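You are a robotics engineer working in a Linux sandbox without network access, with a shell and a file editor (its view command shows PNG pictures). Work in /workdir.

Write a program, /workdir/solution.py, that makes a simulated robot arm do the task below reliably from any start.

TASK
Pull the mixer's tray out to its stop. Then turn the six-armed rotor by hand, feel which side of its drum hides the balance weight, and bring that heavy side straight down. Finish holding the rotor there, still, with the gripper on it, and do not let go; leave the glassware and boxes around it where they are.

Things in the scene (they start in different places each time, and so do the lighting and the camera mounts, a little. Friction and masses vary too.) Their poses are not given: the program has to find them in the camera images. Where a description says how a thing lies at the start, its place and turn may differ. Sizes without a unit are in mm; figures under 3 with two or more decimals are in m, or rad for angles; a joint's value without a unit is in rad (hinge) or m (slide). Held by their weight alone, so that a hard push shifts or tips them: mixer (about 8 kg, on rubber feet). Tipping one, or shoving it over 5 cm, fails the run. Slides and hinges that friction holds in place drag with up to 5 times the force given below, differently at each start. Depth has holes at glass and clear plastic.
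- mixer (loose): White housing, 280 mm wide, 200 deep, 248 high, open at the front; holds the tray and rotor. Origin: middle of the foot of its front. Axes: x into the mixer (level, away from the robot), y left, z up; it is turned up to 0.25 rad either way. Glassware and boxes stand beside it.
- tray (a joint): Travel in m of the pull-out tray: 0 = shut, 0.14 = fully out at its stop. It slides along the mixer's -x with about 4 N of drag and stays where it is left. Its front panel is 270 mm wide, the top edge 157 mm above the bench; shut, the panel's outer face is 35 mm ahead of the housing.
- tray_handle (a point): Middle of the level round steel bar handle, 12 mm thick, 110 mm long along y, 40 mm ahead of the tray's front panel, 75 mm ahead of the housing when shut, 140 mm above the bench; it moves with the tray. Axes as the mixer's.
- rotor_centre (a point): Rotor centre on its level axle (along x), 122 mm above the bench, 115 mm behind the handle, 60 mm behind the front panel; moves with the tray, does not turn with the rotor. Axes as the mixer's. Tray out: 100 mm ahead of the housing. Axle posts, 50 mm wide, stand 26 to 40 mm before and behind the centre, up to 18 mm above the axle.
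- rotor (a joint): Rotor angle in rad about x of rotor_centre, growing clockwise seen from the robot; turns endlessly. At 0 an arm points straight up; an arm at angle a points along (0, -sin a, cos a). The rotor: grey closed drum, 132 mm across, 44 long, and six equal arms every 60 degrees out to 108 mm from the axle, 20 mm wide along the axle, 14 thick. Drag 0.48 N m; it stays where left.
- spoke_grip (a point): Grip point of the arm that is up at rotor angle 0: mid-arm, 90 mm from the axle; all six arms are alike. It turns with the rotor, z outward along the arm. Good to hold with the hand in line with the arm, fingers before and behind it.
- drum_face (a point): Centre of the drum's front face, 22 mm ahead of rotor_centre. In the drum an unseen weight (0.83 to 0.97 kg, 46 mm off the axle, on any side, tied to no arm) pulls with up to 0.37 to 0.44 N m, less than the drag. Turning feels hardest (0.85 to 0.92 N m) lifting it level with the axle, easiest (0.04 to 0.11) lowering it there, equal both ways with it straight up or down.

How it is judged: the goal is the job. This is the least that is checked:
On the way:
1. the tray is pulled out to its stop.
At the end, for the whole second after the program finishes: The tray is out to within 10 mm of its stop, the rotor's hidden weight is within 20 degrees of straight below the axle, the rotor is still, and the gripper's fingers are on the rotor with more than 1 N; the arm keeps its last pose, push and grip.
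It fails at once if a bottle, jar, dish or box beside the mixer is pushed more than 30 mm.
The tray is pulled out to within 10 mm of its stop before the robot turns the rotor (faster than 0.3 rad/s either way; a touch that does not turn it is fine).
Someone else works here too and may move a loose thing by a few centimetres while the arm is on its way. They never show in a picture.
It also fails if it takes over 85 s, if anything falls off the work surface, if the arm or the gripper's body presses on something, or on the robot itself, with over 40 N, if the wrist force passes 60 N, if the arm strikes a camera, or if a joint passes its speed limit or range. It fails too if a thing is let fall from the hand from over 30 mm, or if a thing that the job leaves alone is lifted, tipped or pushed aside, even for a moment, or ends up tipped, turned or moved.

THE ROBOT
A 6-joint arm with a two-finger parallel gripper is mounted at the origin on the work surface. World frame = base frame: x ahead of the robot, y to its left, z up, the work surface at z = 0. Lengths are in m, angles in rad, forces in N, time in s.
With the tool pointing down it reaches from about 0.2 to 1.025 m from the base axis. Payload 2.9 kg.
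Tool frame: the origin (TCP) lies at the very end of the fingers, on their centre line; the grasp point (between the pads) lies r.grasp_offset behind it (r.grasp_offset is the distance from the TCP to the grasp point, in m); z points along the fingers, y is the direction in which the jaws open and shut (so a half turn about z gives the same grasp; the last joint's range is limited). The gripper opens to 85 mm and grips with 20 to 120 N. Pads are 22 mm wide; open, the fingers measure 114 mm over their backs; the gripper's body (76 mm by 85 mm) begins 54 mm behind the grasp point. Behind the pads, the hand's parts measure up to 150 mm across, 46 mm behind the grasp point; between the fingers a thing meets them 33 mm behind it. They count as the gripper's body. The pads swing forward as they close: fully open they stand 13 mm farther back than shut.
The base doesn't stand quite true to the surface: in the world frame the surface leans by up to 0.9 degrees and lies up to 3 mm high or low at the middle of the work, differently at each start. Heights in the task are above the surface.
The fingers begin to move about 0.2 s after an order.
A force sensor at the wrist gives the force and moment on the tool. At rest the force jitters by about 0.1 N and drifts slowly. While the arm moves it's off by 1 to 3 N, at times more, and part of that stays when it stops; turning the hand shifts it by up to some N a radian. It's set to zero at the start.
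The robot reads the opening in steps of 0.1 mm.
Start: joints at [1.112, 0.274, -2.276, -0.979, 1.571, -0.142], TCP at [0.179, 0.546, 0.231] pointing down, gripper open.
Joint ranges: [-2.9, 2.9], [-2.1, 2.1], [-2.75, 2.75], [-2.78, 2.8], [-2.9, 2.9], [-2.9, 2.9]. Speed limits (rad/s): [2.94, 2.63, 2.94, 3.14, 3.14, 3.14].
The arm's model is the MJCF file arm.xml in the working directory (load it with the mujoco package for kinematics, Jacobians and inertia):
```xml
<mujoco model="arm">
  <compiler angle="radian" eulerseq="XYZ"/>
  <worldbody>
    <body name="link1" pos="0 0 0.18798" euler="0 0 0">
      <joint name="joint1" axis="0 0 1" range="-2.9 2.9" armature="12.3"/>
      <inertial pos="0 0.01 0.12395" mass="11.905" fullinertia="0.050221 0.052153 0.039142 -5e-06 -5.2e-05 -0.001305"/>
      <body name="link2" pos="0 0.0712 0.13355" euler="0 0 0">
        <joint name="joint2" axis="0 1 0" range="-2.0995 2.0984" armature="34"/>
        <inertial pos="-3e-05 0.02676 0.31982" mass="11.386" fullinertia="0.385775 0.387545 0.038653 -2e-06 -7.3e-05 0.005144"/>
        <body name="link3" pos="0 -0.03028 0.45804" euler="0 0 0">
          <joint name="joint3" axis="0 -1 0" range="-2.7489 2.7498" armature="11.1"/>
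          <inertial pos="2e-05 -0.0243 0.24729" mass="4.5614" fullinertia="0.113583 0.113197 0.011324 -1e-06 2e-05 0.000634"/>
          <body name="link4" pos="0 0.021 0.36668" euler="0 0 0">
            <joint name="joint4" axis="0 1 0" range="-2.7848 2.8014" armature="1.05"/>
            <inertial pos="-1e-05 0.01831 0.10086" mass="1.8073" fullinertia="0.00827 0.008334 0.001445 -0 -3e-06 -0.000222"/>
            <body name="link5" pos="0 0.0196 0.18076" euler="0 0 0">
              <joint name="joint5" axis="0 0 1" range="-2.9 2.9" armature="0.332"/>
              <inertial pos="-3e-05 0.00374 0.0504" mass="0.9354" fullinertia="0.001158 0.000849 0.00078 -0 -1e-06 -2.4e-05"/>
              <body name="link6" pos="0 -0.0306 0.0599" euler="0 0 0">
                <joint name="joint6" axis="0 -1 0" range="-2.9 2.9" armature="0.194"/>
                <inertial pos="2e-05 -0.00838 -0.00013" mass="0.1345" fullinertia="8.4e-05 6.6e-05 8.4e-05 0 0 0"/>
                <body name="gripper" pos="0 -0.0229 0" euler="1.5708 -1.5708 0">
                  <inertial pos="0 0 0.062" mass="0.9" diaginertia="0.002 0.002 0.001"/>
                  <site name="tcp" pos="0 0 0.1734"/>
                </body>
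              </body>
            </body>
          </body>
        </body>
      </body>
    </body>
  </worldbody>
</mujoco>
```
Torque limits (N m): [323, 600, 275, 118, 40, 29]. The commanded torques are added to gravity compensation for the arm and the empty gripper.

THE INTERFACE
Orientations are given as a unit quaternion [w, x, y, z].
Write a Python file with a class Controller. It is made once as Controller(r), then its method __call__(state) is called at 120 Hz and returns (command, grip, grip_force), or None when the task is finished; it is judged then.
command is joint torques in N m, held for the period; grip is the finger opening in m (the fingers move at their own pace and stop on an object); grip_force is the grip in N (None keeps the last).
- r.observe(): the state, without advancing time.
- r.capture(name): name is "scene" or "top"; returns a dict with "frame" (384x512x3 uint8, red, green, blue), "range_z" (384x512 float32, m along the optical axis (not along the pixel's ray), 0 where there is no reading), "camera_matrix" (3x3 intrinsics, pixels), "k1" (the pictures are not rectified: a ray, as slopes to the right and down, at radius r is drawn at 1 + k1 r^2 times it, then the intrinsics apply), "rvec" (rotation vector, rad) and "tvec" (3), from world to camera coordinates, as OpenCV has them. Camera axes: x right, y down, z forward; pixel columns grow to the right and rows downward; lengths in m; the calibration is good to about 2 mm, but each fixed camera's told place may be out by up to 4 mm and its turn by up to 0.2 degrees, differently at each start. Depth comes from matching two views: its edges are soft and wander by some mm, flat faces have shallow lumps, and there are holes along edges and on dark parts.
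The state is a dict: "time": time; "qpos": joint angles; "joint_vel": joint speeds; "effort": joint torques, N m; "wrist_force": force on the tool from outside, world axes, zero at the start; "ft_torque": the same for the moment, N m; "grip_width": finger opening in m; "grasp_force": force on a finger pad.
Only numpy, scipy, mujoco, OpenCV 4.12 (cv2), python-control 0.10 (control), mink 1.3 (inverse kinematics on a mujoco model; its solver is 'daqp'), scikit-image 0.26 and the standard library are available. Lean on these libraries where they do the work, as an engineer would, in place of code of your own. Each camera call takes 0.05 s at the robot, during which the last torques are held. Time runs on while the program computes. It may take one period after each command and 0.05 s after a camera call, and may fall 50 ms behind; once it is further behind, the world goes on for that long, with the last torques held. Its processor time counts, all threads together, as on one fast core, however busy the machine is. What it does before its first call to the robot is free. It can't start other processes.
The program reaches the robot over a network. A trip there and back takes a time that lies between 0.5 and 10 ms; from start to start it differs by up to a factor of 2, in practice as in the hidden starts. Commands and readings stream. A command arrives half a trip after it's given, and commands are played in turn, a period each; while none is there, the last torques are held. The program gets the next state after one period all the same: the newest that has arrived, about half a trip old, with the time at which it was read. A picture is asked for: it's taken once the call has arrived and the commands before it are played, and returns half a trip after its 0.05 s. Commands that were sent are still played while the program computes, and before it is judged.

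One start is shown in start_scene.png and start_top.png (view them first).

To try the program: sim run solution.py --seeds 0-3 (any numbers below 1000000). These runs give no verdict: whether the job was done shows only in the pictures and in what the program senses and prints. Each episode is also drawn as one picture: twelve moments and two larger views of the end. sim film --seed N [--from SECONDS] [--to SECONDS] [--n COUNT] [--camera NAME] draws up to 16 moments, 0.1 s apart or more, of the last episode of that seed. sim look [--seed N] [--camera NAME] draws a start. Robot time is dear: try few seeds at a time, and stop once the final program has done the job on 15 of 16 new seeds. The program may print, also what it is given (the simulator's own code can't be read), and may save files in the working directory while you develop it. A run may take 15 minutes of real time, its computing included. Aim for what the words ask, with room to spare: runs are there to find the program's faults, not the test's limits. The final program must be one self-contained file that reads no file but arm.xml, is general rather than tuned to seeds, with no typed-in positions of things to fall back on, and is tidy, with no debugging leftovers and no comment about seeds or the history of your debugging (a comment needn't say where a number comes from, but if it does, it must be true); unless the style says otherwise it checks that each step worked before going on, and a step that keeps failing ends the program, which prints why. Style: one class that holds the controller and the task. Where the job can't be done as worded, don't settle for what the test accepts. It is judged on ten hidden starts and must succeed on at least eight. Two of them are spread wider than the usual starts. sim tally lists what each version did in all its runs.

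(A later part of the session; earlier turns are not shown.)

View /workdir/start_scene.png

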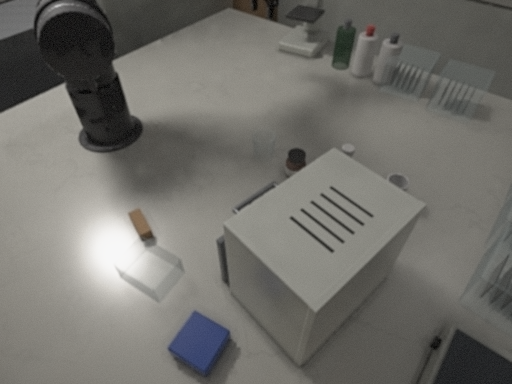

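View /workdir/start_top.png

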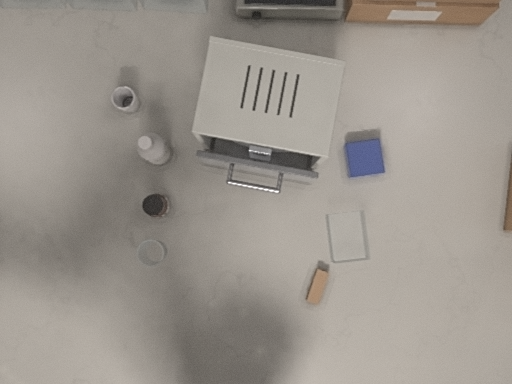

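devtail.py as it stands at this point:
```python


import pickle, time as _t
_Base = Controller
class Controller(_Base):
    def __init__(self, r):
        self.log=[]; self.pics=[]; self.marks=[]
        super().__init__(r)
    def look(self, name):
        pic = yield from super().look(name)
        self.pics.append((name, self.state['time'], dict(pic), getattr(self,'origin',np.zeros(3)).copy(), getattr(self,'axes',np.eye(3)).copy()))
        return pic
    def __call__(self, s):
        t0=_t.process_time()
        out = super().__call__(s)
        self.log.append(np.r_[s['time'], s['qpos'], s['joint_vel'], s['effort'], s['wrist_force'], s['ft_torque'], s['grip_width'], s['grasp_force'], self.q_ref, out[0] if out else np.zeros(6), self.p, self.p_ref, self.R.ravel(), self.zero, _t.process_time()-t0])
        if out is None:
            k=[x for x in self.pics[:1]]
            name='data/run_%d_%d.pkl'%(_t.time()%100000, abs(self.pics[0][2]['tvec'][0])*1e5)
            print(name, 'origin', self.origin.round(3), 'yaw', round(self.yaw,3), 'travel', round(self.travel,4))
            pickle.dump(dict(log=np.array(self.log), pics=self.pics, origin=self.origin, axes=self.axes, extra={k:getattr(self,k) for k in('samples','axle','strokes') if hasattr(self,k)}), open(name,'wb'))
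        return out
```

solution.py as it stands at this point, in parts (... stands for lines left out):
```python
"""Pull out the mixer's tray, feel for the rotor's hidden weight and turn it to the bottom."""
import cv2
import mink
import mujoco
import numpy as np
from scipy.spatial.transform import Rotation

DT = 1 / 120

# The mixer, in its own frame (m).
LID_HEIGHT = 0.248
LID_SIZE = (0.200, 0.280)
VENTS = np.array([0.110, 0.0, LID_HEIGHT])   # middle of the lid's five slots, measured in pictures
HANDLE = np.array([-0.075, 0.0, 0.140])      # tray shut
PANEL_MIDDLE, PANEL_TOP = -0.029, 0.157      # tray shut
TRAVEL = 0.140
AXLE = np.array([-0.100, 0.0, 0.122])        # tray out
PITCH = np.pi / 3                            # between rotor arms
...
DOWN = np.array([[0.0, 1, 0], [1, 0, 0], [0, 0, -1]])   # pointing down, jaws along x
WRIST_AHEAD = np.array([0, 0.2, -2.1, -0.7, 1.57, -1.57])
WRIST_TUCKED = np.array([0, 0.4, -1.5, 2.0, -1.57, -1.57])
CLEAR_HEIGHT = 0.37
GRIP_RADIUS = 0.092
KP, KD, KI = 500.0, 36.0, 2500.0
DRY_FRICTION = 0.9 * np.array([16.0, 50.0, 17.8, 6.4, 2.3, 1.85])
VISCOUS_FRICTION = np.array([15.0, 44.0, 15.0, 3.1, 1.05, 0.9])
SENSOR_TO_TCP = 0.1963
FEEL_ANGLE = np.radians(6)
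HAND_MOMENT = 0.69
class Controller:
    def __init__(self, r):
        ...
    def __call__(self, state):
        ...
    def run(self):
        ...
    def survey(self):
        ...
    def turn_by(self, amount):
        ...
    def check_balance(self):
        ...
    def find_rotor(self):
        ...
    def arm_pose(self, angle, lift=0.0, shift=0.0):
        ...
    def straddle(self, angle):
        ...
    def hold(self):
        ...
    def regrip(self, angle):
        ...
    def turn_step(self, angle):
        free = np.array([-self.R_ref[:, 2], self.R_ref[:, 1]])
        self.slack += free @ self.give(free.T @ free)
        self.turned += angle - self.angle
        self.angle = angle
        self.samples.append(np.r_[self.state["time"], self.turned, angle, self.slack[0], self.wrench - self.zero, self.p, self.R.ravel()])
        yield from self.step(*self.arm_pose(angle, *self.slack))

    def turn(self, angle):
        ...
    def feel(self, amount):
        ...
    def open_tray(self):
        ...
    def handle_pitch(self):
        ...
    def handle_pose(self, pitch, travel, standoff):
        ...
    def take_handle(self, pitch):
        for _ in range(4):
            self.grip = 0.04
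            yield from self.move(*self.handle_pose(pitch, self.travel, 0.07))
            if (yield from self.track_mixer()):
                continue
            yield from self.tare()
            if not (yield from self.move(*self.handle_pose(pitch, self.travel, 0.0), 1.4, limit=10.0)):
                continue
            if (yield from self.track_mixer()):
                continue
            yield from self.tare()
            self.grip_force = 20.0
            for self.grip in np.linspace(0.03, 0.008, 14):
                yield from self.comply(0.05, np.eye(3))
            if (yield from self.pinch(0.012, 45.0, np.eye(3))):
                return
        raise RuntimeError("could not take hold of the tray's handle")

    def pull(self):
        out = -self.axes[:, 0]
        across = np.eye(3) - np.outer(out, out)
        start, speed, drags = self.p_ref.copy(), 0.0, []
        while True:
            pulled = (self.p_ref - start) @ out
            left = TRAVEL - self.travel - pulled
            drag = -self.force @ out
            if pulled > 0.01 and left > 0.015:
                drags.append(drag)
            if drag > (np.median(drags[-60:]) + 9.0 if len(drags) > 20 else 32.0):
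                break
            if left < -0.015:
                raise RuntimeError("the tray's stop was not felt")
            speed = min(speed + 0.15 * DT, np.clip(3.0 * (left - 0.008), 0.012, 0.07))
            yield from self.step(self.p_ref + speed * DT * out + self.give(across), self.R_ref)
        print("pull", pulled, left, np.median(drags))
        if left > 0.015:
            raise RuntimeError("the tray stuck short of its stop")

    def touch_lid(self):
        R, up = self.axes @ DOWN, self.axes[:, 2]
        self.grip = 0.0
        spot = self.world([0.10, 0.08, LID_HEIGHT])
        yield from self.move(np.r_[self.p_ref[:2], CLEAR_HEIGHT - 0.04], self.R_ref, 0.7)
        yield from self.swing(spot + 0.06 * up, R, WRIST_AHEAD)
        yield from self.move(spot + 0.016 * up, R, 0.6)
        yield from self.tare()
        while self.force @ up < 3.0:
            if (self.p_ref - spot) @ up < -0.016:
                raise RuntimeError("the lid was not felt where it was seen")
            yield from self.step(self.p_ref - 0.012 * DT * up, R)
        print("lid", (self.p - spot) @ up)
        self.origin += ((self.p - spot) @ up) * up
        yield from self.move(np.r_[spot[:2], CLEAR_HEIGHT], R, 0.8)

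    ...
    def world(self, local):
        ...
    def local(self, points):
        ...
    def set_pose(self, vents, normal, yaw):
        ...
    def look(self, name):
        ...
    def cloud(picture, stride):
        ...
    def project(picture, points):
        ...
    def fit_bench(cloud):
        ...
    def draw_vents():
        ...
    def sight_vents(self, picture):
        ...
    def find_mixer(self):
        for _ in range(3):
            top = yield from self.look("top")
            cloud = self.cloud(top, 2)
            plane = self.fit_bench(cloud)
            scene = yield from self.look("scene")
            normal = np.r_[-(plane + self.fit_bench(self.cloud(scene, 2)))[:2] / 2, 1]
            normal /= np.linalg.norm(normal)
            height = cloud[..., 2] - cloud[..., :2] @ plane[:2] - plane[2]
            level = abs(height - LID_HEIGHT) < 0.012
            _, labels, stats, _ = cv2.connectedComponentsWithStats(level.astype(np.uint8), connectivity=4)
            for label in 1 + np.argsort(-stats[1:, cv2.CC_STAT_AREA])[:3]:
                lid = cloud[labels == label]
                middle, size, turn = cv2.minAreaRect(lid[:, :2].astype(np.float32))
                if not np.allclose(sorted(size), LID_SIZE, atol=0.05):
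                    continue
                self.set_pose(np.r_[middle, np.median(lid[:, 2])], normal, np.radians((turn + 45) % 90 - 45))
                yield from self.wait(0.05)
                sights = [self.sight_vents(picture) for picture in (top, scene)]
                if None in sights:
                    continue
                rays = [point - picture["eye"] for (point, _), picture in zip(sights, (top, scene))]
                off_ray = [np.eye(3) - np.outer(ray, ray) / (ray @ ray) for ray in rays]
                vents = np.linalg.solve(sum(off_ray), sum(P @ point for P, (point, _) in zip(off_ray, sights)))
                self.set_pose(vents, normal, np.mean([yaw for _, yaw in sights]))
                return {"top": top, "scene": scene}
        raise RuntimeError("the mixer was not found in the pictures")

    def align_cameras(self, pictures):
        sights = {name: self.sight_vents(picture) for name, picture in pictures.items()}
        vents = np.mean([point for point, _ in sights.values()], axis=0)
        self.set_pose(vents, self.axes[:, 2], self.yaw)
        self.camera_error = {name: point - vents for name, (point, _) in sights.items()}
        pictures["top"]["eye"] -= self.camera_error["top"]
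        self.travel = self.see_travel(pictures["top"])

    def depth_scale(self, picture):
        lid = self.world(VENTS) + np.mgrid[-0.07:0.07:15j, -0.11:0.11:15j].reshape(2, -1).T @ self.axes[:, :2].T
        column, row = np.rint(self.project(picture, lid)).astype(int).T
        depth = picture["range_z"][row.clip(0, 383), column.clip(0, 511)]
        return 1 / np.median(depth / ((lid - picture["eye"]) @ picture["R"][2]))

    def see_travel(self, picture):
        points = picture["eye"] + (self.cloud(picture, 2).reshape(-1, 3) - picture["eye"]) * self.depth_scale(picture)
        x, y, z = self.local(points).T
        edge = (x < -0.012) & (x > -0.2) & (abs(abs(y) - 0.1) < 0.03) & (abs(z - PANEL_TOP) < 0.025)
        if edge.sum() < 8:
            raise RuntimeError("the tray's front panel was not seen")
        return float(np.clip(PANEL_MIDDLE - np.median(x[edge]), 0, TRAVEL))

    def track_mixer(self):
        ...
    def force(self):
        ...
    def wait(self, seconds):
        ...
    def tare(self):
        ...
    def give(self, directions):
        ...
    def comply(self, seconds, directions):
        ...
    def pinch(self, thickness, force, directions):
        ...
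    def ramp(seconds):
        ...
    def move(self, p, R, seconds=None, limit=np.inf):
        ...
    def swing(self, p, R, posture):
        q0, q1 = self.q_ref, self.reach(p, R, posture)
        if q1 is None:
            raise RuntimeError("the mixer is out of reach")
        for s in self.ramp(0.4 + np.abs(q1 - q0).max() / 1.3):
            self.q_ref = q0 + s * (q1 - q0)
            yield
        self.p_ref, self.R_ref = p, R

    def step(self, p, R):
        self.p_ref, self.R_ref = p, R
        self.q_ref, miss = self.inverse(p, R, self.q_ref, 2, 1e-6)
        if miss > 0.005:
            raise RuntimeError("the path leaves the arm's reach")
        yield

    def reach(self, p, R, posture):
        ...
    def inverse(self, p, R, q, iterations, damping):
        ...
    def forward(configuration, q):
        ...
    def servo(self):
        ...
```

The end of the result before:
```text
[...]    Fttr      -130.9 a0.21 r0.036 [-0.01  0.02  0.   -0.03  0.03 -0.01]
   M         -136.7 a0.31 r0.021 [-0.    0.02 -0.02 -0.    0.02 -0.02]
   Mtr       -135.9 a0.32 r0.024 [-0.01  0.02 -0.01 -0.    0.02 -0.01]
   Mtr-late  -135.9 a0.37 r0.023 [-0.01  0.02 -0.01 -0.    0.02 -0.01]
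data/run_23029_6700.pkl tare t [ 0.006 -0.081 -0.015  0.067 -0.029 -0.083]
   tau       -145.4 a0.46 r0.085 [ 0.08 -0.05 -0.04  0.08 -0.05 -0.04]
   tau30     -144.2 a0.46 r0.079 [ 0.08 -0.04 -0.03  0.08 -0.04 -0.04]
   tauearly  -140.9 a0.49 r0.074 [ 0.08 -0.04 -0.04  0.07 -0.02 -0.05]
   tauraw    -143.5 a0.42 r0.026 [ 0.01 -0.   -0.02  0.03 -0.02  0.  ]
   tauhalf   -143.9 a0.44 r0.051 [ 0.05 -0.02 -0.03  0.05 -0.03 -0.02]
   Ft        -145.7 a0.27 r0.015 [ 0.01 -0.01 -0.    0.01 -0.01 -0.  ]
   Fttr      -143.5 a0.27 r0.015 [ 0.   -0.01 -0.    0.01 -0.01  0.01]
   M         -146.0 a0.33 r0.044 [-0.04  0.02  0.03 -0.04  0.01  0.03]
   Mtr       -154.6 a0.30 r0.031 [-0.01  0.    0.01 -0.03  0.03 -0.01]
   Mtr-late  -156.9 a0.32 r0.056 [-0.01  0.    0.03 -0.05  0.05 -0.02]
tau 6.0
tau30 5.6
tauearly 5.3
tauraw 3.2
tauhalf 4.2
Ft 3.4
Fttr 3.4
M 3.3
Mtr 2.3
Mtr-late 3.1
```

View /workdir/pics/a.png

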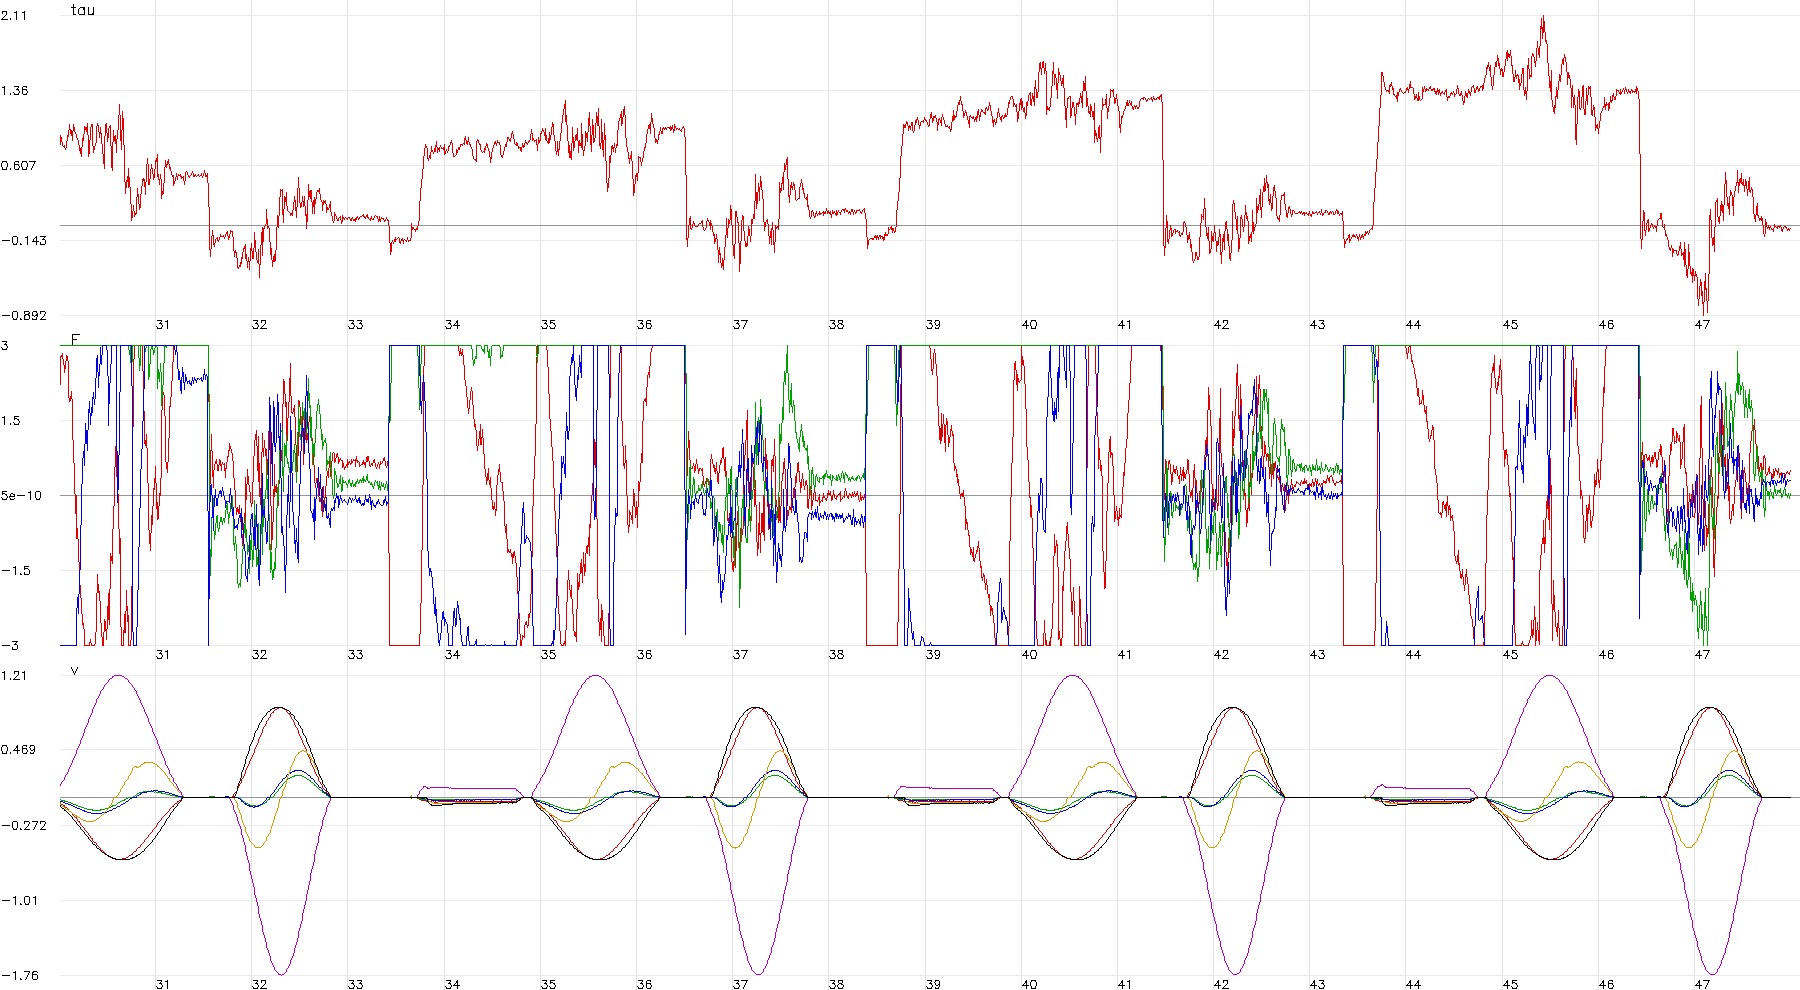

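```bash
cd /workdir; cat > solution.py <<'E'
"""Pull out the mixer's tray, feel for the rotor's hidden weight and turn it to the bottom.

The mixer is found by the vent slots in its lid, and its height by touching the lid. The rotor is
ratcheted round, one arm at a time. At each of the six arms a slow turn measures the torque; the
wave through these six readings tells where the weight is.

The steps are generators that yield once per control period.
"""
import cv2
import mink
import mujoco
import numpy as np
from scipy.spatial.transform import Rotation

DT = 1 / 120
DEADLINE = 83.0

# The mixer, in its own frame (m, rad, N m).
LID_HEIGHT = 0.248
LID_SIZE = (0.200, 0.280)
VENTS = np.array([0.110, 0.0, LID_HEIGHT])      # middle of the five slots, measured in pictures
HANDLE = np.array([-0.075, 0.0, 0.140])         # with the tray shut
PANEL_MIDDLE, PANEL_TOP = -0.029, 0.157         # with the tray shut
TRAVEL = 0.140
AXLE = np.array([-0.100, 0.0, 0.122])           # with the tray out
BAR_THICKNESS, ARM_WIDTH = 0.012, 0.020
SECTOR = np.pi / 3                              # from one rotor arm to the next
WEIGHT_TORQUE = 0.40

# The hand.
DOWN = np.array([[0.0, 1, 0], [1, 0, 0], [0, 0, -1]])   # pointing down, jaws along x
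OPENING = 0.042
CLEAR_HEIGHT = 0.37                             # of the fingertips, to swing over everything
GRIP_RADIUS = 0.092
FEEL_ANGLE = np.radians(6)
SENSOR_TO_TCP = 0.1963                          # the wrist moment is taken about link 6's origin
HAND_MOMENT = 0.69                              # of the hand's own weight when level, measured

# Starting guesses for the two wrist branches. With the wrist ahead of the forearm the elbow cannot
# fold far enough to pull out a near tray, so the handle is taken with the wrist tucked under it.
WRIST_AHEAD = np.array([0, 0.2, -2.1, -0.7, 1.57, -1.57])
WRIST_TUCKED = np.array([0, 0.4, -1.5, 2.0, -1.57, -1.57])

# The joint servo. Friction is fitted to free motions; a little of it is left uncompensated.
KP, KD, KI = 500.0, 36.0, 2500.0
DRY_FRICTION = 0.9 * np.array([16.0, 50.0, 17.8, 6.4, 2.3, 1.85])
VISCOUS_FRICTION = np.array([15.0, 44.0, 15.0, 3.1, 1.05, 0.9])


class Controller:
    def __init__(self, r):
        self.model = mujoco.MjModel.from_xml_path("arm.xml")
        self.model.opt.gravity[:] = 0           # the robot compensates gravity itself
        self.model.opt.disableflags |= mujoco.mjtDisableBit.mjDSBL_CONSTRAINT
        self.plan = mink.Configuration(self.model)
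        self.actual = mink.Configuration(self.model)
        self.tcp_task = mink.FrameTask("tcp", "site", position_cost=1.0, orientation_cost=1.0)
        self.limits = [mink.ConfigurationLimit(self.model)]
        self.vent_template = self.draw_vents()
        self.camera_error = {"top": np.zeros(3), "scene": np.zeros(3)}

        self.r = r
        self.state = r.observe()
        self.q_ref = self.q_last = self.state["qpos"].copy()
        self.v_last, self.integral = np.zeros(6), np.zeros(6)
        self.p_ref, self.R_ref = self.p, self.R = self.forward(self.plan, self.q_ref)
        self.grip, self.grip_force = 0.0, 20.0
        self.force_raw, self.force_zero, self.moment = np.zeros(3), np.zeros(3), np.zeros(3)

        self.origin, self.axes, self.yaw = None, None, None     # the mixer's pose
        self.travel = None          # of the tray, as found
        self.stop_error = None      # where the stop was felt, less where it was seen, along x
        self.angle = None           # of the hand about the axle
        self.turned = 0.0           # how far the rotor has been turned in all
        self.slack = np.zeros(2)    # how far the hand has given, along the arm and along the axle
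        self.idle_torques = []      # (hand angle, torque read with the fingers open)
        self.task = self.run()

    def __call__(self, state):
        self.state = state
        self.p, self.R = self.forward(self.actual, state["qpos"])
        moment = state["ft_torque"] - HAND_MOMENT * np.cross(self.R[:, 2], [0, 0, -1])
        self.moment += 0.3 * (moment - self.moment)
        self.force_raw += 0.3 * (state["wrist_force"] - self.force_raw)
        try:
            if state["time"] > DEADLINE:
                raise RuntimeError("out of time")
            next(self.task)
        except StopIteration:
            return None
        except RuntimeError as reason:
            print(f"Stopped at {state['time']:.1f} s: {reason}.")
            return None
        return self.servo(), self.grip, self.grip_force

    def run(self):
        pictures = yield from self.find_mixer()
        yield from self.touch_lid()
        self.align_cameras(pictures)
        yield from self.open_tray()
        yield from self.take_rotor()
        bottom = yield from self.survey()
        yield from self.turn_by(bottom - self.turned)
        yield from self.confirm_balance()

    # ---- The tray

    def touch_lid(self):
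        """Correct the mixer's height, which the cameras give only to some millimetres."""
        R, up = self.axes @ DOWN, self.axes[:, 2]
        spot = self.world([0.10, 0.08, LID_HEIGHT])
        yield from self.move(np.r_[self.p_ref[:2], CLEAR_HEIGHT - 0.04], self.R_ref, 0.7)
        yield from self.swing(spot + 0.06 * up, R, WRIST_AHEAD)
        yield from self.move(spot + 0.018 * up, R, 0.6)
        yield from self.tare()
        while self.force @ up < 3.0:
            if (self.p_ref - spot) @ up < -0.018:
                raise RuntimeError("the lid was not felt where it was seen")
            yield from self.step(self.p_ref - 0.012 * DT * up, R)
        self.origin += ((self.p - spot) @ up) * up
        yield from self.move(np.r_[spot[:2], CLEAR_HEIGHT], R, 0.8)

    def open_tray(self):
        pitch = self.handle_pitch()
        p, R = self.handle_pose(pitch, 0.07)
        self.grip = OPENING
        yield from self.swing(np.r_[p[:2], CLEAR_HEIGHT], R, WRIST_TUCKED)
        yield from self.take_handle(pitch)
        yield from self.pull()
        self.grip = OPENING
        yield from self.comply(0.5)
        yield from self.move(self.p_ref - 0.05 * self.R_ref[:, 2], self.R_ref, 0.6)
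        yield from self.move(np.r_[self.p_ref[:2], CLEAR_HEIGHT], self.R_ref, 1.0)
        yield from self.swing(*self.viewing_pose(), WRIST_AHEAD)

    def handle_pitch(self):
        """The least forward tilt of the hand that leaves the elbow well bent."""
        for pitch in np.radians([25, 35, 45, 55]):
            q = self.reach(*self.handle_pose(pitch, 0.0), WRIST_TUCKED)
            if q is not None and q[2] < -1.1:
                break
        return pitch

    def handle_pose(self, pitch, standoff):
        R = self.axes @ Rotation.from_euler("zy", [np.pi, -pitch]).as_matrix() @ DOWN
        return self.world(HANDLE - [self.travel, 0, 0]) + (0.016 - standoff) * R[:, 2], R

    def take_handle(self, pitch):
        yield from self.track_mixer()
        for _ in range(4):
            yield from self.move(*self.handle_pose(pitch, 0.07))
            if (yield from self.track_mixer()):
                continue
            yield from self.tare()
            arrived = yield from self.move(*self.handle_pose(pitch, 0.0), 1.3, limit=10.0)
            if arrived and not (yield from self.track_mixer()):
                self.grip_force = 20.0
                for opening in np.linspace(0.030, 0.008, 14):
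                    self.grip = opening
                    yield from self.comply(0.05)
                if (yield from self.pinch(BAR_THICKNESS, 45.0, self.comply)):
                    return
                self.grip = OPENING
                yield from self.comply(0.5)
            yield from self.move(self.p_ref - 0.06 * self.R_ref[:, 2], self.R_ref)
        raise RuntimeError("could not take hold of the tray's handle")

    def pull(self):
        """Draw the tray out, slowly at the end, until the force rises above its drag."""
        out = -self.axes[:, 0]
        start, speed, drags = self.p_ref, 0.0, []
        while True:
            pulled = (self.p_ref - start) @ out
            left = TRAVEL - self.travel - pulled
            drag = -self.force @ out
            if pulled > 0.01 and left > 0.015:
                drags.append(drag)
            if drag > (np.median(drags[-60:]) + 9.0 if len(drags) > 20 else 36.0):
                break
            if left < -0.015:
                raise RuntimeError("the tray's stop was not felt")
            speed = min(speed + 0.15 * DT, np.clip(3.0 * (left - 0.008), 0.012, 0.07))
            give = self.give()
            yield from self.step(self.p_ref + give + (speed * DT - give @ out) * out, self.R_ref)
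        if left > 0.015:
            raise RuntimeError("the tray stuck short of its stop")
        jaws = self.R[:, 1]
        self.stop_error = (self.p - self.world(HANDLE - [TRAVEL, 0, 0])) @ jaws / (-out @ jaws)
        print(f"Tray at its stop after {1000 * pulled:.0f} mm, drag {np.median(drags):.1f} N.")

    # ---- The rotor

    @property
    def axle(self):
        """The rotor's centre, taken 1 mm inward so that a pinch does not press on the stop."""
        return self.world(AXLE + [self.stop_error + 0.001, 0, 0])

    @property
    def torque(self):
        """The hand's torque on the rotor. It is not tared: the offset that a fast motion leaves
        in the sensor fades in the next motion, so taring would only add scatter."""
        lever = self.p - SENSOR_TO_TCP * self.R[:, 2] - self.axle
        return -(self.moment + np.cross(lever, self.force_raw)) @ self.axes[:, 0]

    def viewing_pose(self):
        """High and ahead of the tray, where the hand hides the rotor from neither camera."""
        p = self.world([-0.24, 0, CLEAR_HEIGHT])
        p[:2] *= min(1.0, 0.42 / np.linalg.norm(p[:2]))
        return p, self.axes @ DOWN

    def arm_pose(self, angle, lift=0.0, shift=0.0):
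        R = self.axes @ Rotation.from_euler("x", angle).as_matrix() @ DOWN
        return self.axle + shift * R[:, 1] - (GRIP_RADIUS - self.r.grasp_offset + lift) * R[:, 2], R

    def take_rotor(self):
        """Look for the uppermost arm, from the viewing pose, and take hold of it."""
        for _ in range(3):
            yield from self.track_mixer()
            self.angle = yield from self.see_rotor()
            self.slack = np.zeros(2)
            yield from self.move(*self.arm_pose(self.angle, 0.085))
            if (yield from self.track_mixer()):
                yield from self.move(*self.arm_pose(self.angle, 0.085))
            yield from self.tare()
            arrived = yield from self.move(*self.arm_pose(self.angle), 1.2, limit=10.0)
            if arrived and (yield from self.pinch_arm()):
                return
            yield from self.leave_rotor()
        raise RuntimeError("could not take hold of the rotor")

    def leave_rotor(self):
        self.grip = OPENING
        yield from self.wait(0.5)
        yield from self.move(*self.arm_pose(self.angle, 0.085), 0.7)
        yield from self.move(*self.viewing_pose())

    def pinch_arm(self):
        self.force_zero = self.force_raw.copy()
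        return (yield from self.pinch(ARM_WIDTH, 60.0, self.wait))

    def regrip(self, angle):
        """Open the fingers, swing them past the arms to the one at this angle, and take that."""
        self.grip = OPENING
        yield from self.wait(0.4)
        self.idle_torques.append((self.angle, self.torque))
        start, slack = self.angle, self.slack
        for s in self.ramp(1.1):
            yield from self.step(*self.arm_pose(start + s * (angle - start), *slack * (1 - s)))
        self.angle, self.slack = angle, np.zeros(2)
        yield from self.wait(0.1)
        self.idle_torques.append((self.angle, self.torque))
        if not (yield from self.pinch_arm()):
            yield from self.leave_rotor()
            yield from self.take_rotor()
            self.turned += self.wrap(self.angle - angle, SECTOR)

    def turn_step(self, angle):
        """Lead the rotor's angle, and give way along the arm and along the axle."""
        if abs(self.state["grip_width"] - ARM_WIDTH) > 0.005:
            raise RuntimeError("the rotor's arm slipped out of the fingers")
        self.slack = self.slack + np.array([-self.R_ref[:, 2], self.R_ref[:, 1]]) @ self.give(self.R_ref[:, 0])
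        self.turned += angle - self.angle
        self.angle = angle
        yield from self.step(*self.arm_pose(angle, *self.slack))

    def turn(self, end):
        for angle in self.angle + (end - self.angle) * self.ramp(0.4 + abs(end - self.angle) / 0.9):
            yield from self.turn_step(angle)

    def turn_by(self, amount):
        """Turn the rotor the shorter way round, regripping as often as needed."""
        goal = self.turned + self.wrap(amount, 2 * np.pi)
        while abs(self.angle + goal - self.turned) > SECTOR / 2 + 0.05:
            edge = np.copysign(SECTOR / 2, goal - self.turned)
            yield from self.turn(edge)
            yield from self.regrip(-edge)
        yield from self.turn(self.angle + goal - self.turned)

    def feel(self, amount):
        """Turn a little, slowly and steadily. Returns the mean of self.turned and of the torque."""
        ticks = np.arange(1, 141)
        speed = np.minimum(1.0, np.minimum(ticks, ticks[::-1]) / 15)
        readings = []
        for angle in self.angle + amount * np.cumsum(speed) / speed.sum():
            yield from self.turn_step(angle)
            readings.append((self.turned, self.torque))
        return np.mean(readings[35:-12], axis=0)

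    def survey(self):
        """Return the value of self.turned at which the weight hangs straight down.

        The hand has the same pose at every reading, so the sensor's error joins the drag in one
        constant. Turning is hardest a quarter turn after the weight has passed the bottom.
        """
        readings = []
        for _ in range(6):
            yield from self.turn(SECTOR / 2)
            yield from self.regrip(-SECTOR / 2)
            readings.append((yield from self.feel(FEEL_ANGLE)))
        places, torques = np.transpose(readings)
        wave = np.column_stack([np.cos(places), np.sin(places), np.ones(len(places))])
        fit = np.linalg.lstsq(wave, torques, rcond=None)[0]
        size, scatter = np.hypot(*fit[:2]), np.std(torques - wave @ fit)
        print(f"Weight felt as {size:.2f} N m on a drag of {fit[2]:.2f} N m, scatter {scatter:.3f} N m.")
        if size < max(0.4 * WEIGHT_TORQUE, 2 * scatter):
            raise RuntimeError("no heavy side could be felt")
        return np.arctan2(fit[1], fit[0]) - np.pi / 2

    def confirm_balance(self):
        """Rock the rotor: with the weight down, it turns equally hard both ways."""
        for _ in range(3):
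            amount = -np.copysign(FEEL_ANGLE, self.angle)
            _, forth = yield from self.feel(amount)
            _, back = yield from self.feel(-amount)
            idle = np.polyval(np.polyfit(*np.transpose(self.idle_torques), 1), self.angle + amount / 2)
            error = np.arcsin(np.clip(((forth + back) / 2 - idle) / WEIGHT_TORQUE, -1, 1)) - amount / 2
            print(f"Rocking puts the weight {np.degrees(error):+.0f} degrees from straight down.")
            if abs(error) < np.radians(12):
                yield from self.comply(0.5)
                yield from self.wait(0.3)
                return
            yield from self.turn_by(-error / 2)     # the survey is trusted as much as the rocking
        raise RuntimeError("the rotor does not turn equally hard both ways")

    @staticmethod
    def wrap(angle, period):
        return (angle + period / 2) % period - period / 2

    # ---- Seeing

    def world(self, local):
        return self.origin + np.asarray(local) @ self.axes.T

    def set_pose(self, vents, normal, yaw):
        y = np.cross(normal, [np.cos(yaw), np.sin(yaw), 0])
        y /= np.linalg.norm(y)
        self.yaw, self.axes = yaw, np.column_stack([np.cross(y, normal), y, normal])
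        self.origin = vents - self.axes @ VENTS

    def find_mixer(self):
        """Find the lid in the top camera's depth, then triangulate its vents. Returns the pictures."""
        for _ in range(3):
            top = yield from self.look("top")
            cloud = self.cloud(top)
            bench = self.fit_bench(cloud)
            scene = yield from self.look("scene")
            normal = np.r_[-(bench + self.fit_bench(self.cloud(scene)))[:2] / 2, 1]
            normal /= np.linalg.norm(normal)
            level = abs(cloud[..., 2] - cloud[..., :2] @ bench[:2] - bench[2] - LID_HEIGHT) < 0.012
            _, labels, stats, _ = cv2.connectedComponentsWithStats(level.astype(np.uint8), connectivity=4)
            for label in 1 + np.argsort(-stats[1:, cv2.CC_STAT_AREA])[:3]:
                lid = cloud[labels == label]
                middle, size, turn = cv2.minAreaRect(lid[:, :2].astype(np.float32))
                if not np.allclose(sorted(size), LID_SIZE, atol=0.06):
                    continue
                self.set_pose(np.r_[middle, np.median(lid[:, 2])], normal, self.wrap(np.radians(turn), np.pi / 2))
                sights = [self.sight_vents(top), self.sight_vents(scene)]
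                if None in sights:
                    continue
                points, yaws = zip(*sights)
                rays = np.array(points) - [top["eye"], scene["eye"]]
                across = [np.eye(3) - np.outer(ray, ray) / (ray @ ray) for ray in rays]
                vents = np.linalg.solve(sum(across), sum(map(np.dot, across, points)))
                self.set_pose(vents, normal, np.mean(yaws))
                return {"top": top, "scene": scene}
        raise RuntimeError("the mixer was not found in the pictures")

    def align_cameras(self, pictures):
        """With the lid's height known, shift both cameras so that they agree on the vents."""
        sights = {name: self.sight_vents(picture) for name, picture in pictures.items()}
        if None in sights.values():
            raise RuntimeError("the pictures do not fit the lid's height as felt")
        vents = np.mean([point for point, _ in sights.values()], axis=0)
        self.set_pose(vents, self.axes[:, 2], self.yaw)
        for name, (point, _) in sights.items():
            self.camera_error[name] = point - vents
            pictures[name]["eye"] -= self.camera_error[name]
        self.travel = self.see_travel(pictures["top"])

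    def track_mixer(self):
        """Update the mixer's pose from the cameras that see its vents. Returns whether it moved."""
        sights = []
        for name in self.camera_error:
            sight = self.sight_vents((yield from self.look(name)))
            if sight is not None:
                sights.append(sight)
        if not sights:
            return False
        vents, yaw = (np.mean(values, axis=0) for values in zip(*sights))
        shift = np.linalg.norm(vents - self.world(VENTS))
        moved = shift > 0.003 or abs(yaw - self.yaw) > 0.02
        if moved:
            print(f"The mixer has moved by {1000 * shift:.0f} mm.")
        if moved or len(sights) == 2:
            self.set_pose(vents, self.axes[:, 2], yaw)
        return moved

    @staticmethod
    def draw_vents():
        """The five slots as seen from above, at 1 mm a pixel."""
        x, y = np.mgrid[-60:61, -70:71]
        slots = (abs(x) <= 45) & (abs(y) < 53) & (abs((y + 12.5) % 25 - 12.5) <= 2)
        return cv2.GaussianBlur(1 - slots.astype(np.float32), (0, 0), 1.5)

    def sight_vents(self, picture):
        """The vents' middle, in the plane of the lid, and the mixer's yaw; None if they are hidden."""
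        grid = np.dstack(np.mgrid[-130:131, -140:141]) / 1000
        pixels = self.project(picture, self.world(VENTS) + grid @ self.axes[:, :2].T)
        lid = cv2.remap(cv2.cvtColor(picture["frame"], cv2.COLOR_RGB2GRAY), pixels, None, cv2.INTER_LINEAR)
        lid = lid / (cv2.morphologyEx(lid, cv2.MORPH_CLOSE, np.ones((13, 13))) + np.float32(1))
        best, warp = -1.0, None
        for degrees in (0, -5, 5, -10, 10, -15, 15):
            spin = cv2.getRotationMatrix2D((140, 130), degrees, 1)
            spun = cv2.warpAffine(lid, spin, lid.shape[::-1], flags=cv2.WARP_INVERSE_MAP | cv2.INTER_LINEAR,
                                  borderValue=1)
            _, score, _, corner = cv2.minMaxLoc(cv2.matchTemplate(spun, self.vent_template, cv2.TM_CCOEFF_NORMED))
            if score > best:
                best, warp = score, np.column_stack([spin[:, :2], spin @ [*corner, 1]]).astype(np.float32)
            if best > 0.9:
                break
        criteria = (cv2.TERM_CRITERIA_COUNT | cv2.TERM_CRITERIA_EPS, 20, 1e-4)
        try:
            score, warp = cv2.findTransformECC(self.vent_template, lid, warp, cv2.MOTION_EUCLIDEAN, criteria, None, 1)
        except cv2.error:
            return None
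        if score < 0.89:
            return None
        column, row = warp @ [70, 60, 1]
        point = self.world(VENTS + [(row - 130) / 1000, (column - 140) / 1000, 0])
        return point, self.yaw - np.arctan2(warp[1, 0], warp[0, 0])

    def see_travel(self, picture):
        """How far the tray is out, from the top edge of its front panel."""
        points = picture["eye"] + (self.cloud(picture) - picture["eye"]) * self.depth_scale(picture)
        x, y, z = ((points.reshape(-1, 3) - self.origin) @ self.axes).T
        edge = (x < -0.012) & (x > -0.2) & (abs(abs(y) - 0.1) < 0.03) & (abs(z - PANEL_TOP) < 0.025)
        if edge.sum() < 8:
            raise RuntimeError("the tray's front panel was not seen")
        return np.clip(PANEL_MIDDLE - np.median(x[edge]), 0, TRAVEL)

    def see_rotor(self):
        """The uppermost arm's angle: the sixfold pattern of solid and empty places round the drum."""
        angle, radius, x = np.meshgrid(np.radians(np.arange(-119, 120, 2)), np.linspace(0.080, 0.104, 7),
                                       np.linspace(-0.006, 0.006, 4))
        ring = self.world(AXLE + np.stack([x, -radius * np.sin(angle), radius * np.cos(angle)], -1))
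        pattern = 0
        for name in self.camera_error:
            picture = yield from self.look(name)
            measured, expected = self.depths(picture, ring)
            behind = measured * self.depth_scale(picture) - expected
            solid = np.nan_to_num(np.interp(behind, [-0.03, -0.015, 0.0, 0.02], [0, 1, 1, -0.3]))
            pattern += np.mean(solid * np.exp(6j * angle))
        if abs(pattern) < 0.06:
            raise RuntimeError("the rotor's arms were not seen where the open tray should hold them")
        return np.angle(pattern) / 6

    def look(self, name):
        yield from self.wait(0.08)
        picture = self.r.capture(name)
        picture["R"] = cv2.Rodrigues(picture["rvec"])[0]
        picture["eye"] = -picture["R"].T @ picture["tvec"] - self.camera_error[name]
        return picture

    def depths(self, picture, points):
        """The depth measured towards each point (NaN in holes), and the point's own depth."""
        pixels = self.project(picture, points).reshape(1, -1, 2)
        measured = cv2.remap(picture["range_z"], pixels, None, cv2.INTER_NEAREST).reshape(points.shape[:-1])
        return np.where(measured > 0, measured, np.nan), (points - picture["eye"]) @ picture["R"][2]

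    def depth_scale(self, picture):
        """The factor that puts the lid at its true depth."""
        grid = np.mgrid[-0.07:0.07:15j, -0.11:0.11:15j, 0:1].reshape(3, -1).T
        measured, expected = self.depths(picture, self.world(VENTS + grid))
        return np.nanmedian(expected / measured)

    @staticmethod
    def cloud(picture):
        """World points of every second pixel (NaN in holes)."""
        depth = picture["range_z"][::2, ::2].astype(float)
        pixels = 2.0 * np.dstack(np.indices(depth.shape)[::-1]).reshape(-1, 1, 2)
        slopes = cv2.undistortPoints(pixels, picture["camera_matrix"], np.array([picture["k1"], 0, 0, 0]))
        rays = np.dstack([slopes.reshape(*depth.shape, 2), np.ones_like(depth)]) @ picture["R"]
        return picture["eye"] + rays * np.where(depth > 0, depth, np.nan)[..., None]

    @staticmethod
    def project(picture, points):
        seen = (points - picture["eye"]) @ picture["R"].T
        slopes = seen[..., :2] / seen[..., 2:]
        slopes *= 1 + picture["k1"] * (slopes ** 2).sum(-1, keepdims=True)
        K = picture["camera_matrix"]
        return (slopes * np.diag(K)[:2] + K[:2, 2]).astype(np.float32)

    @staticmethod
    def fit_bench(cloud):
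        """The work surface as (a, b, c) in z = a x + b y + c."""
        points = cloud.reshape(-1, 3)[::5]
        points = points[(abs(points[:, 2]) < 0.035) & (np.hypot(points[:, 0] - 0.5, points[:, 1]) < 0.45)]
        A = np.column_stack([points[:, :2], np.ones(len(points))])
        near = np.ones(len(points), bool)
        for tolerance in (0.010, 0.005, 0.003, 0.003):
            plane = np.linalg.lstsq(A[near], points[near, 2], rcond=None)[0]
            near = abs(A @ plane - points[:, 2]) < tolerance
        return plane

    # ---- Moving and gripping

    @property
    def force(self):
        return self.force_raw - self.force_zero

    @staticmethod
    def wait(seconds):
        for _ in range(round(seconds / DT)):
            yield

    def tare(self):
        yield from self.wait(0.15)
        self.force_zero = self.force_raw.copy()

    def give(self, led=np.zeros(3)):
        """One period's yielding to the wrist force, like a damper, except along the led direction."""
        force = self.force - (self.force @ led) * led
        size = np.linalg.norm(force)
        return force * max(0.0, size - 1.5) / max(size, 1e-9) * DT / 1500.0

    def comply(self, seconds):
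        for _ in self.wait(seconds):
            yield from self.step(self.p_ref + self.give(), self.R_ref)

    def pinch(self, thickness, force, pause):
        """Close the fingers. Returns whether they hold something of this thickness."""
        self.grip, self.grip_force = 0.0, force
        for _ in range(20):
            yield from pause(0.05)
            if self.state["grasp_force"] > 0.6 * force:
                break
        yield from pause(0.15)
        return abs(self.state["grip_width"] - thickness) < 0.004

    @staticmethod
    def ramp(seconds):
        """A minimum-jerk rise to 1, one value a period."""
        s = np.linspace(0, 1, round(seconds / DT) + 1)[1:]
        return s ** 3 * (10 - 15 * s + 6 * s ** 2)

    def move(self, p, R, seconds=None, limit=np.inf):
        """Move in a straight line. Returns False if stopped by a force above the limit."""
        p0, R0 = self.p_ref, self.R_ref
        turn = Rotation.from_matrix(R @ R0.T).as_rotvec()
        seconds = seconds or 0.4 + max(np.linalg.norm(p - p0) / 0.25, np.linalg.norm(turn) / 1.2)
        for s in self.ramp(seconds):
            if np.linalg.norm(self.force) > limit:
                return False
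            yield from self.step(p0 + s * (p - p0), cv2.Rodrigues(s * turn)[0] @ R0)
        return True

    def swing(self, p, R, posture):
        """Move in joint space, to the solution on the posture's branch."""
        q0, q1 = self.q_ref, self.reach(p, R, posture)
        if q1 is None:
            raise RuntimeError("the mixer is out of reach")
        for s in self.ramp(0.4 + np.abs(q1 - q0).max() / 1.3):
            self.q_ref = q0 + s * (q1 - q0)
            yield
        self.p_ref, self.R_ref = p, R

    def step(self, p, R):
        q, miss = self.inverse(p, R, self.q_ref, [1e-6] * 2)
        if miss > 0.005:
            raise RuntimeError("the path leaves the arm's reach")
        self.q_ref, self.p_ref, self.R_ref = q, p, R
        yield

    def reach(self, p, R, posture):
        q, miss = self.inverse(p, R, posture, [1e-2] * 25 + [1e-6] * 3)
        return q if miss < 1e-4 else None

    def inverse(self, p, R, q, dampings):
        self.plan.update(q)
        self.tcp_task.set_target(mink.SE3.from_rotation_and_translation(mink.SO3.from_matrix(R), p))
        for damping in dampings:
            change = mink.solve_ik(self.plan, [self.tcp_task], 1.0, "daqp", damping, limits=self.limits)
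            self.plan.integrate_inplace(change, 1.0)
        return self.plan.q, np.abs(self.tcp_task.compute_error(self.plan)).max()

    @staticmethod
    def forward(configuration, q):
        configuration.update(q)
        site = configuration.data.site("tcp")
        return site.xpos.copy(), site.xmat.reshape(3, 3).copy()

    def servo(self):
        """Computed-torque PID with friction fed forward. The readings lag about two periods."""
        v = (self.q_ref - self.q_last) / DT
        a = np.clip((v - self.v_last) / DT, -6, 6)
        error = self.q_last - v * DT - self.state["qpos"]
        self.integral = np.clip(self.integral + KI * error * DT, -3, 3)
        data = self.actual.data
        data.qvel[:] = self.state["joint_vel"]
        data.qacc[:] = a + KP * error + KD * (self.v_last - data.qvel) + self.integral
        mujoco.mj_inverse(self.model, data)
        self.q_last, self.v_last = self.q_ref, v
        return data.qfrc_inverse + VISCOUS_FRICTION * v + DRY_FRICTION * np.tanh((v + 8 * error) / 0.02)
E
python - <<'E'
s=open('devtail.py').read()
s=s.replace("getattr(self,'origin',np.zeros(3)).copy(), getattr(self,'axes',np.eye(3)).copy()","self.origin, self.axes").replace("self.zero,","self.force_zero, np.zeros(3),").replace("('samples','axle','strokes')","('idle_torques','angle','turned')")
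s+='''
    def align_cameras(self, pictures):
        super().align_cameras(pictures)
        if FAKE:
            a=np.random.default_rng().uniform(0,7)
            self.set_pose(self.world(VENTS+[.035*np.cos(a),.035*np.sin(a),0]), self.axes[:,2], self.yaw+.1*np.cos(3*a))
    def run(self):
        yield from super().run()
        print('done at', self.state['time'], 'hand', round(np.degrees(self.angle),1), 'turned', round(np.degrees(self.turned)), 'stop err', round(self.stop_error,4))
        yield from self.leave_rotor()
        yield from self.track_mixer()
        a = yield from self.see_rotor()
        print('slip', round(np.degrees(self.wrap(a-self.angle,SECTOR)),1), 'travel seen', round(self.see_travel(self.pics[-2][2]),4))
FAKE=True
'''
open('devtail.py','w').write(s)
E
cat solution.py devtail.py > dev.py; sim run dev.py --seeds 15-18
```

```text
seed 15: ran (69.58 s, 0.65 s of it while the program computed)
  peaks (forces smoothed over 0.04 s; joint_speed as a share of its limit): {'wrist_N': 25.12, 'joint_speed': 0.67}
  printed:
    The mixer has moved by 35 mm.
    Tray at its stop after 132 mm, drag 10.2 N.
    Weight felt as 0.42 N m on a drag of 0.45 N m, scatter 0.025 N m.
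    Rocking puts the weight +6 degrees from straight down.
    done at 65.375 hand 14.8 turned 516 stop err -0.0005
    slip -1.1 travel seen 0.1359
    data/run_23343_3964.pkl origin [ 0.654 -0.033 -0.002] yaw -0.227 travel 0.0076
seed 16: ran (69.86 s, 0.51 s of it while the program computed)
  peaks (forces smoothed over 0.04 s; joint_speed as a share of its limit): {'wrist_N': 16.43, 'joint_speed': 0.67}
  printed:
    The mixer has moved by 35 mm.
    Tray at its stop after 132 mm, drag 7.5 N.
    Weight felt as 0.44 N m on a drag of 0.90 N m, scatter 0.020 N m.
    Rocking puts the weight +6 degrees from straight down.
    done at 65.5 hand -19.4 turned 489 stop err -0.0011
    slip -2.4 travel seen 0.1332
    data/run_23345_2094.pkl origin [ 0.683 -0.124  0.003] yaw -0.078 travel 0.0089
seed 17: ran (74.58 s, 0.75 s of it while the program computed)
  peaks (forces smoothed over 0.04 s; joint_speed as a share of its limit): {'wrist_N': 22.17, 'joint_speed': 0.67}
  printed:
    The mixer has moved by 35 mm.
    Tray at its stop after 137 mm, drag 12.3 N.
    Weight felt as 0.38 N m on a drag of 0.51 N m, scatter 0.021 N m.
    Rocking puts the weight -14 degrees from straight down.
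    Rocking puts the weight +1 degrees from straight down.
    done at 70.15 hand 20.0 turned 207 stop err 0.0003
    slip -1.2 travel seen 0.1376
    data/run_23350_3735.pkl origin [ 0.686 -0.048  0.001] yaw -0.064 travel 0.0033
seed 18: ran (69.09 s, 0.42 s of it while the program computed)
  peaks (forces smoothed over 0.04 s; joint_speed as a share of its limit): {'wrist_N': 28.73, 'joint_speed': 0.67}
  printed:
    The mixer has moved by 35 mm.
    Tray at its stop after 128 mm, drag 12.3 N.
    Weight felt as 0.40 N m on a drag of 0.91 N m, scatter 0.014 N m.
    Rocking puts the weight -7 degrees from straight down.
    done at 64.8917 hand 27.5 turned 504 stop err -0.0025
    slip -2.4 travel seen 0.1338
    data/run_23344_4567.pkl origin [ 0.609 -0.026  0.002] yaw -0.211 travel 0.0135
seed 15 drawn, picture: /workdir/pics/film_23_15.png
seed 16 drawn, picture: /workdir/pics/film_23_16.png
seed 17 drawn, picture: /workdir/pics/film_23_17.png
seed 18 drawn, picture: /workdir/pics/film_23_18.png
4 run
```

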